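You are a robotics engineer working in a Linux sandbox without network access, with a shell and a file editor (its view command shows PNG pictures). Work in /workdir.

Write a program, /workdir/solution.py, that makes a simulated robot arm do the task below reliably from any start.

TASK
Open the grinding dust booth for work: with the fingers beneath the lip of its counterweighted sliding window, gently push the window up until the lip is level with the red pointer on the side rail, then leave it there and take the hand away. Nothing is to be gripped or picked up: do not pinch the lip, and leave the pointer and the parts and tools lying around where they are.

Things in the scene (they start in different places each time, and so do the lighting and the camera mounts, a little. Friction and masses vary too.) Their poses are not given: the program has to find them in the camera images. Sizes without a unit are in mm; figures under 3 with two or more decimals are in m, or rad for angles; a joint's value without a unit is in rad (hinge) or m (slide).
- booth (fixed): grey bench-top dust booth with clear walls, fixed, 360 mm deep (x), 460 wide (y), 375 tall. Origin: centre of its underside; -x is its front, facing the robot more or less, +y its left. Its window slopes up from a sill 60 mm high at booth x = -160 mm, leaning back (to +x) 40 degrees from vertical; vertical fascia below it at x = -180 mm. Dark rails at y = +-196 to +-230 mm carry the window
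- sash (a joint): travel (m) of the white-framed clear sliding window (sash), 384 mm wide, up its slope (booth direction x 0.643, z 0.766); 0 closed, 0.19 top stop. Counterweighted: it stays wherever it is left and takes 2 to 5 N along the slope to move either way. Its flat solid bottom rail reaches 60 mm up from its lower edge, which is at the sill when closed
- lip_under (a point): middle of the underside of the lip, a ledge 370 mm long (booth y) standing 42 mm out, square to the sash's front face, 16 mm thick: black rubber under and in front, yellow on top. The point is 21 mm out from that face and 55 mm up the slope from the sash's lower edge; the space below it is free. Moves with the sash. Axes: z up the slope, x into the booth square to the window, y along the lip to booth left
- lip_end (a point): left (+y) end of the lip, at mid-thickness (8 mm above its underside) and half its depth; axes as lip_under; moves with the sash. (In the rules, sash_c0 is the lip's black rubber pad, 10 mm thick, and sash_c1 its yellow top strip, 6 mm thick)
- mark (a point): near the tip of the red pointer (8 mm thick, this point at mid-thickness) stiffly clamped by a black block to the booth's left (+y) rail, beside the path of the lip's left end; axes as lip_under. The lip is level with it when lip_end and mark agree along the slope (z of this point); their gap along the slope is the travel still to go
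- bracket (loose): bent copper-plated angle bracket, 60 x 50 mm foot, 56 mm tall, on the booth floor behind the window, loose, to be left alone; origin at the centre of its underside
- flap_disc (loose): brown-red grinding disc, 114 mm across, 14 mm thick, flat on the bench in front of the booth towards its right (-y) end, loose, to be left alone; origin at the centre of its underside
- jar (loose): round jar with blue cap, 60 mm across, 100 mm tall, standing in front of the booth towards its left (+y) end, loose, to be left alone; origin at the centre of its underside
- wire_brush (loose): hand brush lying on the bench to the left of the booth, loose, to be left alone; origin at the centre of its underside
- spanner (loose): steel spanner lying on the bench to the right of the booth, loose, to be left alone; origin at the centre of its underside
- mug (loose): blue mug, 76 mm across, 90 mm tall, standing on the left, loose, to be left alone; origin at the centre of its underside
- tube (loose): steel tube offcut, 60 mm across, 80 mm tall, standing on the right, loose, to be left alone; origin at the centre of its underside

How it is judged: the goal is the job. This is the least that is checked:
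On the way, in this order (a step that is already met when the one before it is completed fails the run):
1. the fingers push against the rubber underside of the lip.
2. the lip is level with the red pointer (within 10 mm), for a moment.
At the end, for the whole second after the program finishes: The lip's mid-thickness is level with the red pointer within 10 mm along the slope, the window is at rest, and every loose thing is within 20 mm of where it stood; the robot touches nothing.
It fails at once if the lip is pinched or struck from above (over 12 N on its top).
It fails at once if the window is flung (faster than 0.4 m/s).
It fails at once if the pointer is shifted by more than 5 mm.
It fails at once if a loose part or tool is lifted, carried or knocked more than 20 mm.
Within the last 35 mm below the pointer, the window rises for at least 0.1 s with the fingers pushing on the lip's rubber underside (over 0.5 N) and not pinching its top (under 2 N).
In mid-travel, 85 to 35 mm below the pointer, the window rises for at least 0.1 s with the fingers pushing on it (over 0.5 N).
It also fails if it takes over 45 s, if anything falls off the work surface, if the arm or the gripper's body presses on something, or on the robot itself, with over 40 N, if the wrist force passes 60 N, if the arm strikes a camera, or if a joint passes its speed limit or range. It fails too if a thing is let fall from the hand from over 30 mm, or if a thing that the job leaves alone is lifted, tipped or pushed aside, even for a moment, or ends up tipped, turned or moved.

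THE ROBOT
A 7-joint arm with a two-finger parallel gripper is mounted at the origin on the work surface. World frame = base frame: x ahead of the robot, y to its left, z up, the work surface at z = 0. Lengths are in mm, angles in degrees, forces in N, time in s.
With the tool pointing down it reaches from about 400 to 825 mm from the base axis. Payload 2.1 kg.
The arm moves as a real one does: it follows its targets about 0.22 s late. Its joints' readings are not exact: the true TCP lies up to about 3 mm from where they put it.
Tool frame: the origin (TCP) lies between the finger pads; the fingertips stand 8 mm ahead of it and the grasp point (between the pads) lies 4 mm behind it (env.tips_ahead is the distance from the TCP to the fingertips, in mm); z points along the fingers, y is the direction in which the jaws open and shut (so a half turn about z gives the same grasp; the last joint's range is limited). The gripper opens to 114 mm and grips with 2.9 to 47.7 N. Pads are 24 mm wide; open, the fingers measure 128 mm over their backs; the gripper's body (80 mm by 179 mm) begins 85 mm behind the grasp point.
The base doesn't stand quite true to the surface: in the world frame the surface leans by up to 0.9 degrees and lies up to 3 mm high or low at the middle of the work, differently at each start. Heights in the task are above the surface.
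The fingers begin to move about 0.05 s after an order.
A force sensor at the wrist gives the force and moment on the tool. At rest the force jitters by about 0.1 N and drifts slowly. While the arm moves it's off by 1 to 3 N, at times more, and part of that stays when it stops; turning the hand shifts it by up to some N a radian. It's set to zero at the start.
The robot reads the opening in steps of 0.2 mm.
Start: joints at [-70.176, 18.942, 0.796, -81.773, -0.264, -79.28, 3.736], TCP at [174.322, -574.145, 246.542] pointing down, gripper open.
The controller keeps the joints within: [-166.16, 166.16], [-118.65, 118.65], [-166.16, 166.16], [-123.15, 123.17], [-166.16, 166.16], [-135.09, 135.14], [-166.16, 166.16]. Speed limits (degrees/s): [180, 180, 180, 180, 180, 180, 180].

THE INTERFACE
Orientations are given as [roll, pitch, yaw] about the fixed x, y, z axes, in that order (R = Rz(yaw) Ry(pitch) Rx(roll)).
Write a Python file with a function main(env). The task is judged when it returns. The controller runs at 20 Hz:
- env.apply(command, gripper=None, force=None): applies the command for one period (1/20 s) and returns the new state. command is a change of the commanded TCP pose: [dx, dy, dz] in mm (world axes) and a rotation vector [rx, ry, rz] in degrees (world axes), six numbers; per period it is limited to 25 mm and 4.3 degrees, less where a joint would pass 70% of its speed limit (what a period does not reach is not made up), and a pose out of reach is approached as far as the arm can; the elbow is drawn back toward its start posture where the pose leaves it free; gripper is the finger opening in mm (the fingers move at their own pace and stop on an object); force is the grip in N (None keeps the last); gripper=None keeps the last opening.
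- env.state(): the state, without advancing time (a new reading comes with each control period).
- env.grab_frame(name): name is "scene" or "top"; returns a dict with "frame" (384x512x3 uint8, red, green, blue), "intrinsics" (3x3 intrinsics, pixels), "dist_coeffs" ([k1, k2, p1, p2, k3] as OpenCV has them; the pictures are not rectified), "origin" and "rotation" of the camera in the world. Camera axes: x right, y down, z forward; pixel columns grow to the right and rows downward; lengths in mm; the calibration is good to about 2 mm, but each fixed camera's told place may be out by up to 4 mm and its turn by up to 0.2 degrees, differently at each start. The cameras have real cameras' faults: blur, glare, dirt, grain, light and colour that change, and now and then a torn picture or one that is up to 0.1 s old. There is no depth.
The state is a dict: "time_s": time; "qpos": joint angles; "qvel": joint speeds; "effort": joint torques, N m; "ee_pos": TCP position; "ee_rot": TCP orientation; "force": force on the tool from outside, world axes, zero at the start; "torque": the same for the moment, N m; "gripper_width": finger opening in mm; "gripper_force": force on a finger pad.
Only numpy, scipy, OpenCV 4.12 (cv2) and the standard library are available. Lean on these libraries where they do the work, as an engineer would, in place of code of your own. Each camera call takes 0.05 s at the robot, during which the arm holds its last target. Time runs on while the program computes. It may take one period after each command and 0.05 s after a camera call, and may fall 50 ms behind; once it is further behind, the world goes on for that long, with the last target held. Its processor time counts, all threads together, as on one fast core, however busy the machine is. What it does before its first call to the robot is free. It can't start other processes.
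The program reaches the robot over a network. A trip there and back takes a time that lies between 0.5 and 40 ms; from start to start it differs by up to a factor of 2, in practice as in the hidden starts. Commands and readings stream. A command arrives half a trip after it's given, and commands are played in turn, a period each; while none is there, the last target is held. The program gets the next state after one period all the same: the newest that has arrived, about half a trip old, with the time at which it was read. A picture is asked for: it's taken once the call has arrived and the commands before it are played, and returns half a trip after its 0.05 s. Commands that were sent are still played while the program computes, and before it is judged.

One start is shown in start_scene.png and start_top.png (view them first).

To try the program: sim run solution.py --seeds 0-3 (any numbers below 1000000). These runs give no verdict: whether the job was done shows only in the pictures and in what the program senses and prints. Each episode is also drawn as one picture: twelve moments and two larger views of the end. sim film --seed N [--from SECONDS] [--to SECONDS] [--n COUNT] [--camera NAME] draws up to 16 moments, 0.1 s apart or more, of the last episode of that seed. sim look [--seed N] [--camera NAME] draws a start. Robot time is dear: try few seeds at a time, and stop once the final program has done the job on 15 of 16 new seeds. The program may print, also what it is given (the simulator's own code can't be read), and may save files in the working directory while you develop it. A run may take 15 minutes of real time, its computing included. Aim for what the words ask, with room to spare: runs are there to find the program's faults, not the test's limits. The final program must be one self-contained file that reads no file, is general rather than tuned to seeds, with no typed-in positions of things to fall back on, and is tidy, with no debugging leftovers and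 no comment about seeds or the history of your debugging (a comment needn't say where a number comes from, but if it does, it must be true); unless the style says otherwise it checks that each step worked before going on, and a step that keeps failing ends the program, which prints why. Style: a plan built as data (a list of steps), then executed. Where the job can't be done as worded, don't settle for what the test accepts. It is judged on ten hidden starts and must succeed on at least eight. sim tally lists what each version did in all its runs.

View /workdir/start_scene.png

View /workdir/start_top.png

```bash
cd /workdir; ls -la; sim --help; sim run --help; sim look --help; nproc
```

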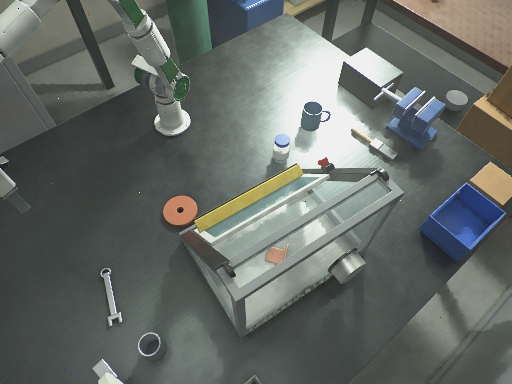

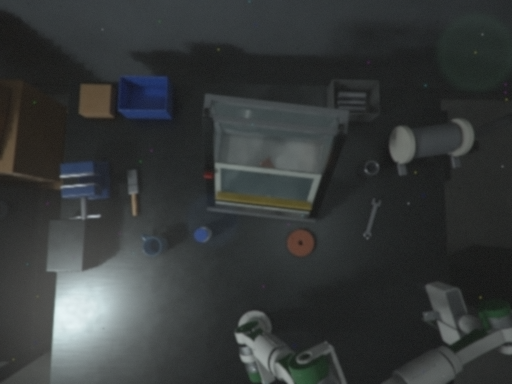

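```text
total 492
drwxr-xr-x  3 agent agent   4096 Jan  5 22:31 .
drwxr-xr-x 23 root  root    4096 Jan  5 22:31 ..
drwxr-xr-x  2 agent agent   4096 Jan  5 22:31 pics
-rw-r--r--  1 agent agent 268368 Jan  1  1970 start_scene.png
-rw-r--r--  1 agent agent 218085 Jan  1  1970 start_top.png
usage: sim [-h] {run,look,film,tally} ...

positional arguments:
  {run,look,film,tally}

options:
  -h, --help            show this help message and exit
usage: sim run [-h] [--seeds SEEDS] [--film] program

positional arguments:
  program

options:
  -h, --help     show this help message and exit
  --seeds SEEDS
  --film
usage: sim look [-h] [--seed SEED] [--camera CAMERA]

options:
  -h, --help       show this help message and exit
  --seed SEED
  --camera CAMERA
4
```

```bash
cd /workdir; mkdir -p data; cat > cap.py <<'E'
import numpy as np, pickle, os
def main(env):
    fr={n:[env.grab_frame(n) for _ in range(5)] for n in ("scene","top")}
    s=env.state()
    k=0
    while os.path.exists(f"data/c{k}.pkl"): k+=1
    pickle.dump((fr,s),open(f"data/c{k}.pkl","wb"))
    np.set_printoptions(precision=3,suppress=True)
    print(k,s,env.tips_ahead,[a for a in dir(env) if a[0]!='_'])
    for n in fr: print({a:b for a,b in fr[n][0].items() if a!='frame'})
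E
sim run cap.py --seeds 0-3; ls data pics; sim look --seed 5; sim tally
```

```text
seed 0: ran (2.18 s)
  peaks (forces smoothed over 0.04 s; joint_speed as a share of its limit): {'wrist_N': 0.23, 'joint_speed': 0.0}
  printed:
    0 {'time_s': 0.8583, 'qpos': array([-70.1  ,  19.178,   0.996, -82.017,  -0.261, -79.277,   3.805]), 'qvel': array([-0.004,  0.054, -0.012,  0.008, -0.028, -0.015, -0.006]), 'effort': array([ -0.056, -18.914,  -0.86 ,  10.066,  -0.575,  -0.294,   0.012]), 'ee_pos': array([ 176.454, -572.009,  242.074]), 'ee_rot': array([-179.96 ,    0.474,  -72.913]), 'force': array([-0.156, -0.338, -0.062]), 'torque': array([-0.001,  0.008, -0.005]), 'gripper_force': 0.0, 'gripper_width': 113.55999999999999} 8.0 ['Unreachable', 'apply', 'grab_frame', 'state', 'tips_ahead']
    {'intrinsics': array([[368.848,   0.   , 257.58 ],
           [  0.   , 368.731, 191.249],
           [  0.   ,   0.   ,   1.   ]]), 'dist_coeffs': array([ 0.008, -0.05 , -0.   , -0.   ,  0.033]), 'origin': array([ 965.136, -397.21 , 1110.475]), 'rotation': array([-149.431,   -0.407,   48.249])}
    {'intrinsics': array([[279.659,   0.   , 255.649],
           [  0.   , 279.659, 197.239],
           [  0.   ,   0.   ,   1.   ]]), 'dist_coeffs': array([0., 0., 0., 0., 0.]), 'origin': array([ 440.959,  -13.304, 1237.248]), 'rotation': array([-175.306,    0.347,  -90.34 ])}
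seed 1: ran (2.17 s)
  peaks (forces smoothed over 0.04 s; joint_speed as a share of its limit): {'wrist_N': 0.47, 'joint_speed': 0.01}
  printed:
    2 {'time_s': 0.85, 'qpos': array([-70.279,  19.179,   0.982, -82.018,  -0.268, -79.27 ,   3.728]), 'qvel': array([ 0.125, -0.014,  0.089, -0.006,  0.258, -0.044, -0.006]), 'effort': array([  0.455, -19.012,  -0.602,  10.067,  -0.434,  -0.27 ,   0.   ]), 'ee_pos': array([ 174.495, -572.636,  242.074]), 'ee_rot': array([-179.971,    0.467,  -73.028]), 'force': array([-0.315,  0.043, -0.109]), 'torque': array([-0.011,  0.02 ,  0.001]), 'gripper_force': 0.0, 'gripper_width': 113.55999999999999} 8.0 ['Unreachable', 'apply', 'grab_frame', 'state', 'tips_ahead']
    {'intrinsics': array([[368.848,   0.   , 257.58 ],
           [  0.   , 368.731, 191.249],
           [  0.   ,   0.   ,   1.   ]]), 'dist_coeffs': array([ 0.008, -0.05 , -0.   , -0.   ,  0.033]), 'origin': array([ 980.509, -411.298, 1071.001]), 'rotation': array([-147.496,    0.316,   46.551])}
    {'intrinsics': array([[279.659,   0.   , 255.649],
           [  0.   , 279.659, 197.239],
           [  0.   ,   0.   ,   1.   ]]), 'dist_coeffs': array([0., 0., 0., 0., 0.]), 'origin': array([ 440.356,    7.56 , 1259.012]), 'rotation': array([-175.508,   -0.058,  -91.176])}
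seed 2: ran (2.2 s)
  peaks (forces smoothed over 0.04 s; joint_speed as a share of its limit): {'wrist_N': 0.15, 'joint_speed': 0.0}
  printed:
    3 {'time_s': 0.8833, 'qpos': array([-70.098,  18.942,   0.997, -82.018,  -0.263, -79.281,   3.823]), 'qvel': array([-0.052,  0.015, -0.014,  0.047, -0.085,  0.002, -0.04 ]), 'effort': array([ -0.161, -23.651,  -0.903,  10.085,  -0.578,  -0.253,   0.008]), 'ee_pos': array([ 176.414, -571.863,  244.531]), 'ee_rot': array([-179.951,    0.243,  -72.928]), 'force': array([ 0.246, -0.159,  0.106]), 'torque': array([0.001, 0.003, 0.001]), 'gripper_force': 0.0, 'gripper_width': 113.55999999999999} 8.0 ['Unreachable', 'apply', 'grab_frame', 'state', 'tips_ahead']
    {'intrinsics': array([[368.848,   0.   , 257.58 ],
           [  0.   , 368.731, 191.249],
           [  0.   ,   0.   ,   1.   ]]), 'dist_coeffs': array([ 0.008, -0.05 , -0.   , -0.   ,  0.033]), 'origin': array([ 981.294, -393.403, 1094.576]), 'rotation': array([-149.615,    0.228,   48.671])}
    {'intrinsics': array([[279.659,   0.   , 255.649],
           [  0.   , 279.659, 197.239],
           [  0.   ,   0.   ,   1.   ]]), 'dist_coeffs': array([0., 0., 0., 0., 0.]), 'origin': array([ 430.901,   10.82 , 1261.885]), 'rotation': array([-174.953,   -0.928,  -89.288])}
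seed 3: ran (2.16 s)
  peaks (forces smoothed over 0.04 s; joint_speed as a share of its limit): {'wrist_N': 0.31, 'joint_speed': 0.01}
  printed:
    1 {'time_s': 0.8417, 'qpos': array([-70.086,  18.943,   1.   , -82.017,   0.003, -79.282,   3.857]), 'qvel': array([-0.108, -0.019, -0.083,  0.05 , -0.21 , -0.053,  0.003]), 'effort': array([ -0.307, -23.944,  -1.146,  10.047,  -0.426,  -0.267,   0.001]), 'ee_pos': array([ 177.972, -571.251,  244.37 ]), 'ee_rot': array([-179.69 ,    0.261,  -72.996]), 'force': array([ 0.145, -0.158, -0.223]), 'torque': array([-0.002, -0.013,  0.   ]), 'gripper_force': 0.0, 'gripper_width': 113.55999999999999} 8.0 ['Unreachable', 'apply', 'grab_frame', 'state', 'tips_ahead']
    {'intrinsics': array([[368.848,   0.   , 257.58 ],
           [  0.   , 368.731, 191.249],
           [  0.   ,   0.   ,   1.   ]]), 'dist_coeffs': array([ 0.008, -0.05 , -0.   , -0.   ,  0.033]), 'origin': array([ 966.964, -404.028, 1102.669]), 'rotation': array([-149.996,   -0.56 ,   48.391])}
    {'intrinsics': array([[279.659,   0.   , 255.649],
           [  0.   , 279.659, 197.239],
           [  0.   ,   0.   ,   1.   ]]), 'dist_coeffs': array([0., 0., 0., 0., 0.]), 'origin': array([ 429.788,    2.393, 1258.039]), 'rotation': array([-175.863,    0.792,  -88.653])}
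4 run
data:
c0.pkl
c1.pkl
c2.pkl
c3.pkl

pics:
picture: /workdir/pics/look_1.png
version 1, cap.py: 4 runs, on seeds 0-3; peak wrist force 0 N, highest fall 0 mm, largest shift of a thing to be left alone 0 mm
The program as it stands hasn't run.
```

```bash
cd /workdir; cat > v.py <<'E'
import pickle,cv2,numpy as np
for n,box in (("scene",(150,110,430,340)),("top",(170,70,380,250))):
    ims=[]
    for k in range(4):
        fr,s=pickle.load(open(f"data/c{k}.pkl","rb"))
        im=np.median([f['frame'] for f in fr[n]],0).astype(np.uint8)
        im=im[box[1]:box[3],box[0]:box[2],::-1]
        ims.append(cv2.resize(im,(900,750),interpolation=cv2.INTER_CUBIC))
    cv2.imwrite(f"pics/{n}.png",np.vstack([np.hstack(ims[:2]),np.hstack(ims[2:])]))
E
python3 v.py
```

View /workdir/pics/scene.png

View /workdir/pics/top.png

View /workdir/pics/look_1.png

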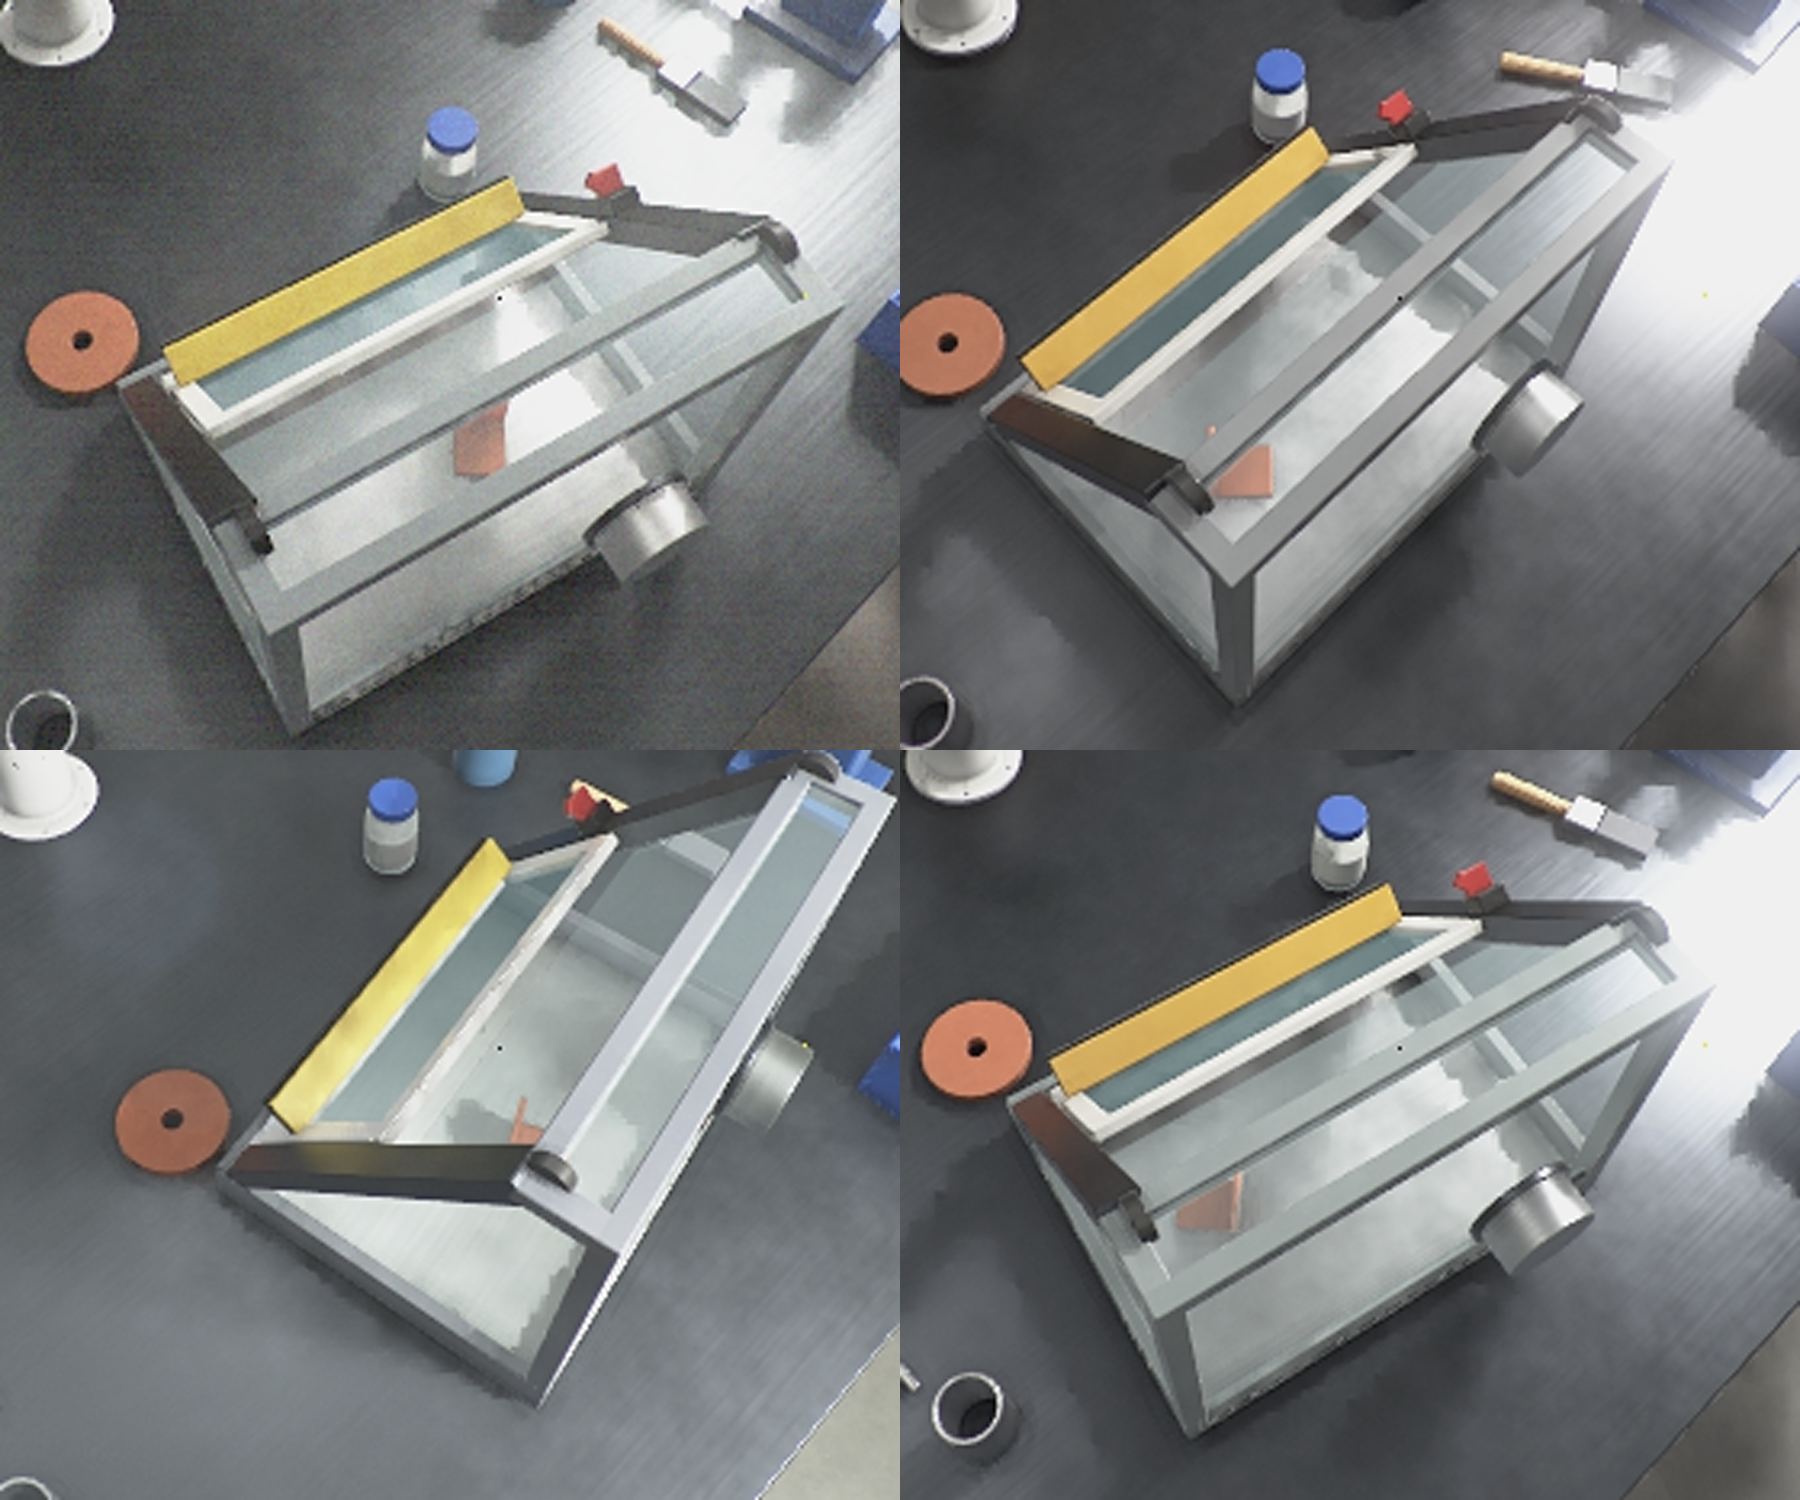

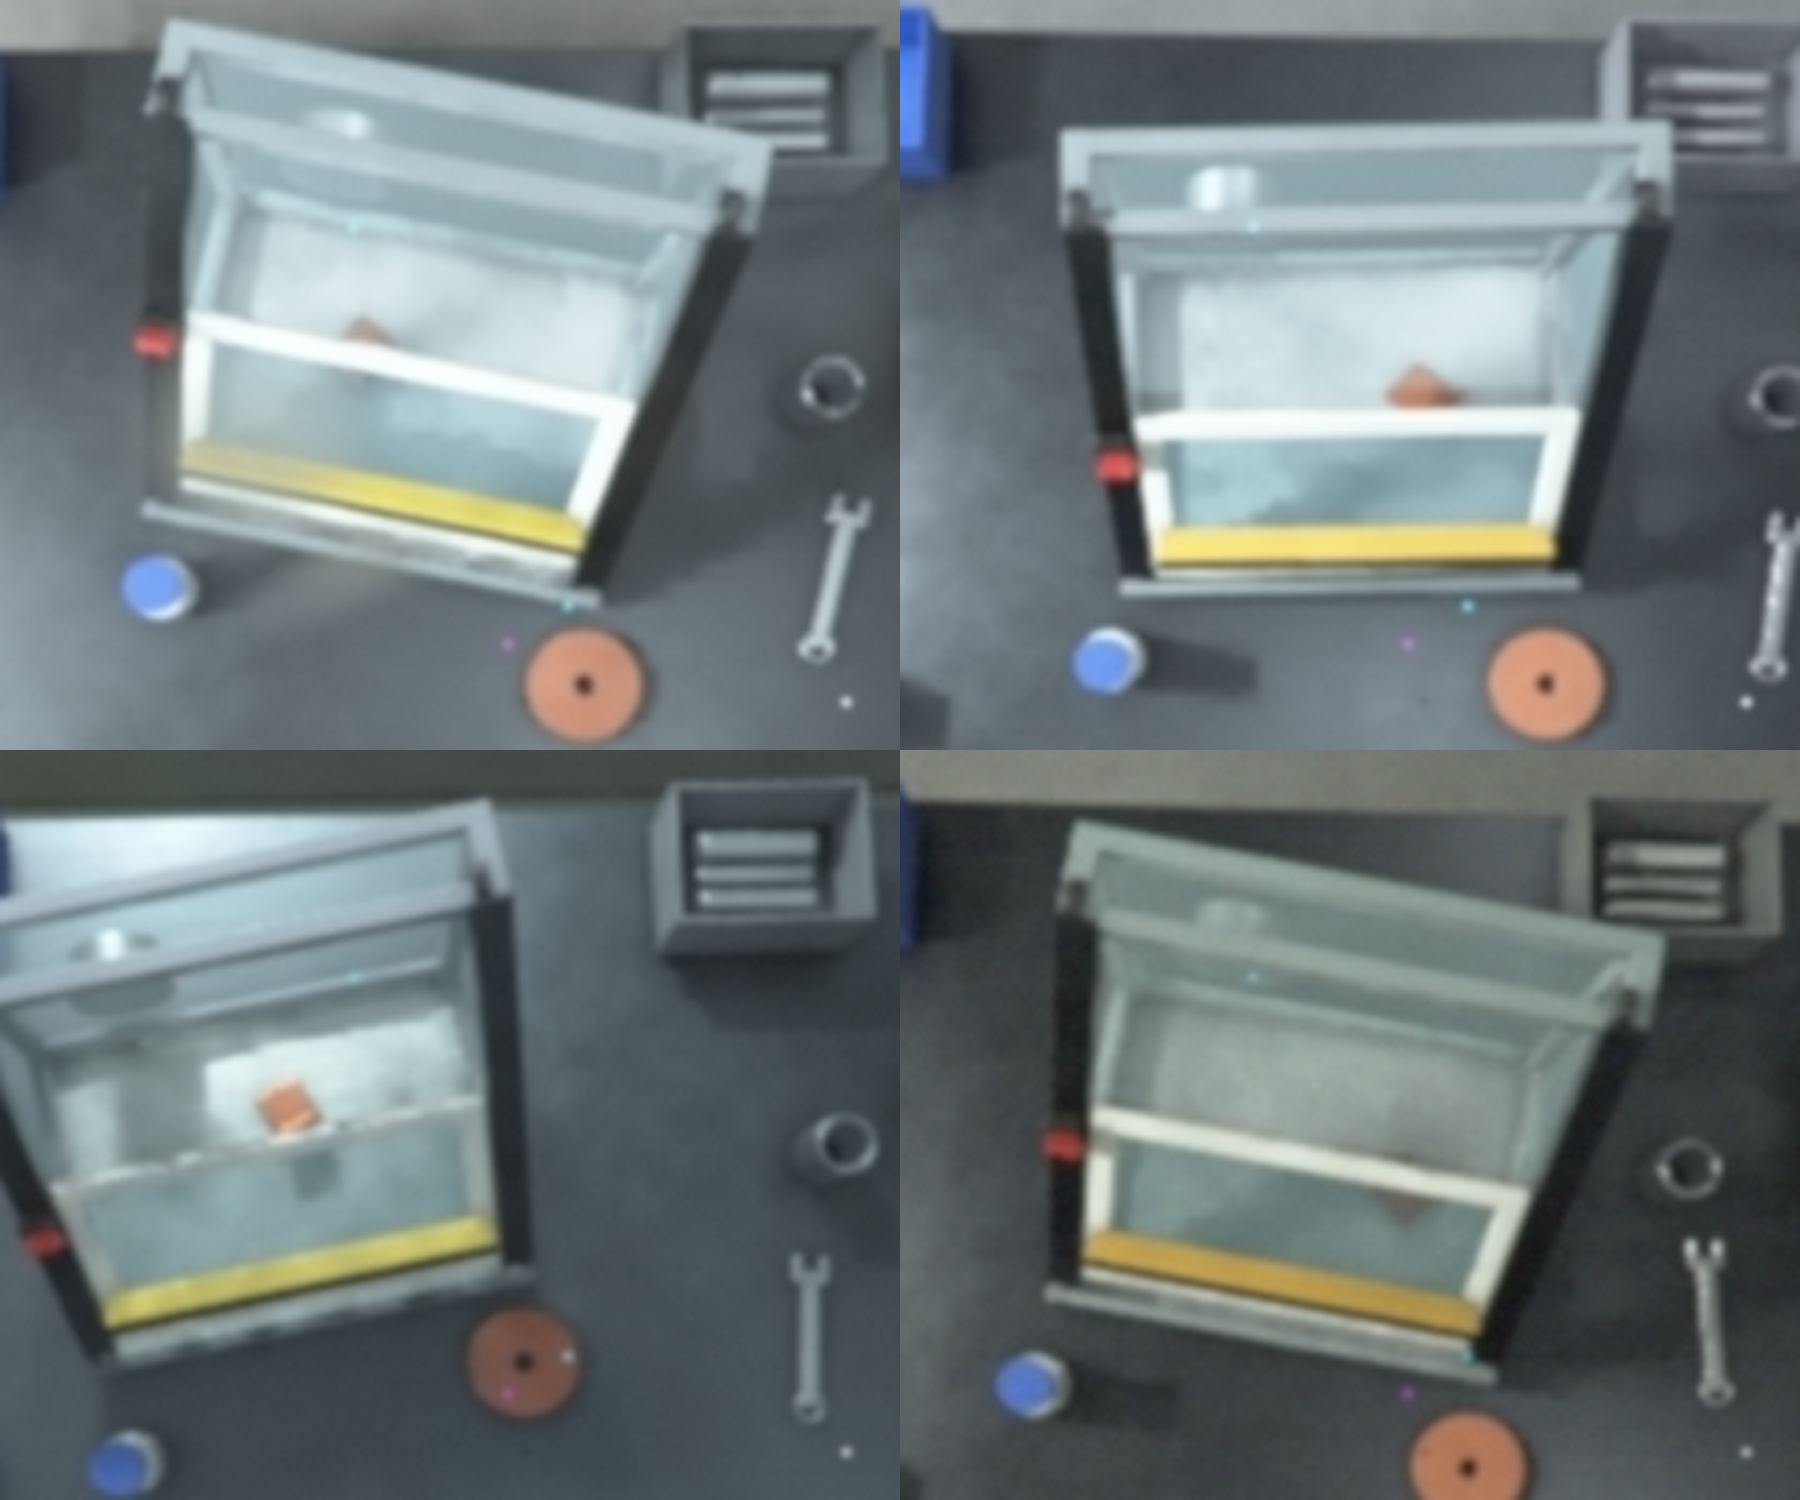

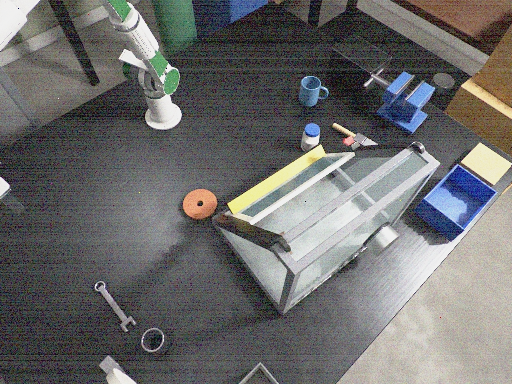

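```bash
cd /workdir; mkdir -p looks; for s in $(seq 4 27); do for c in scene top; do p=$(sim look --seed $s --camera $c | awk '{print $2}'); mv $p looks/${c}_$s.png; done; done
cat > v2.py <<'E'
import cv2,numpy as np
for n,box in (("scene",(140,90,460,330)),("top",(130,60,400,262))):
    ims=[cv2.resize(cv2.imread(f"looks/{n}_{s}.png")[box[1]:box[3],box[0]:box[2]],(400,300),interpolation=cv2.INTER_CUBIC) for s in range(4,28)]
    for i,m in enumerate(ims): cv2.putText(m,str(i+4),(5,20),0,.7,(0,255,0),2)
    cv2.imwrite(f"pics/{n}.png",np.vstack([np.hstack(ims[i:i+4]) for i in range(0,24,4)]))
E
python3 v2.py
```

View /workdir/pics/scene.png

View /workdir/pics/top.png

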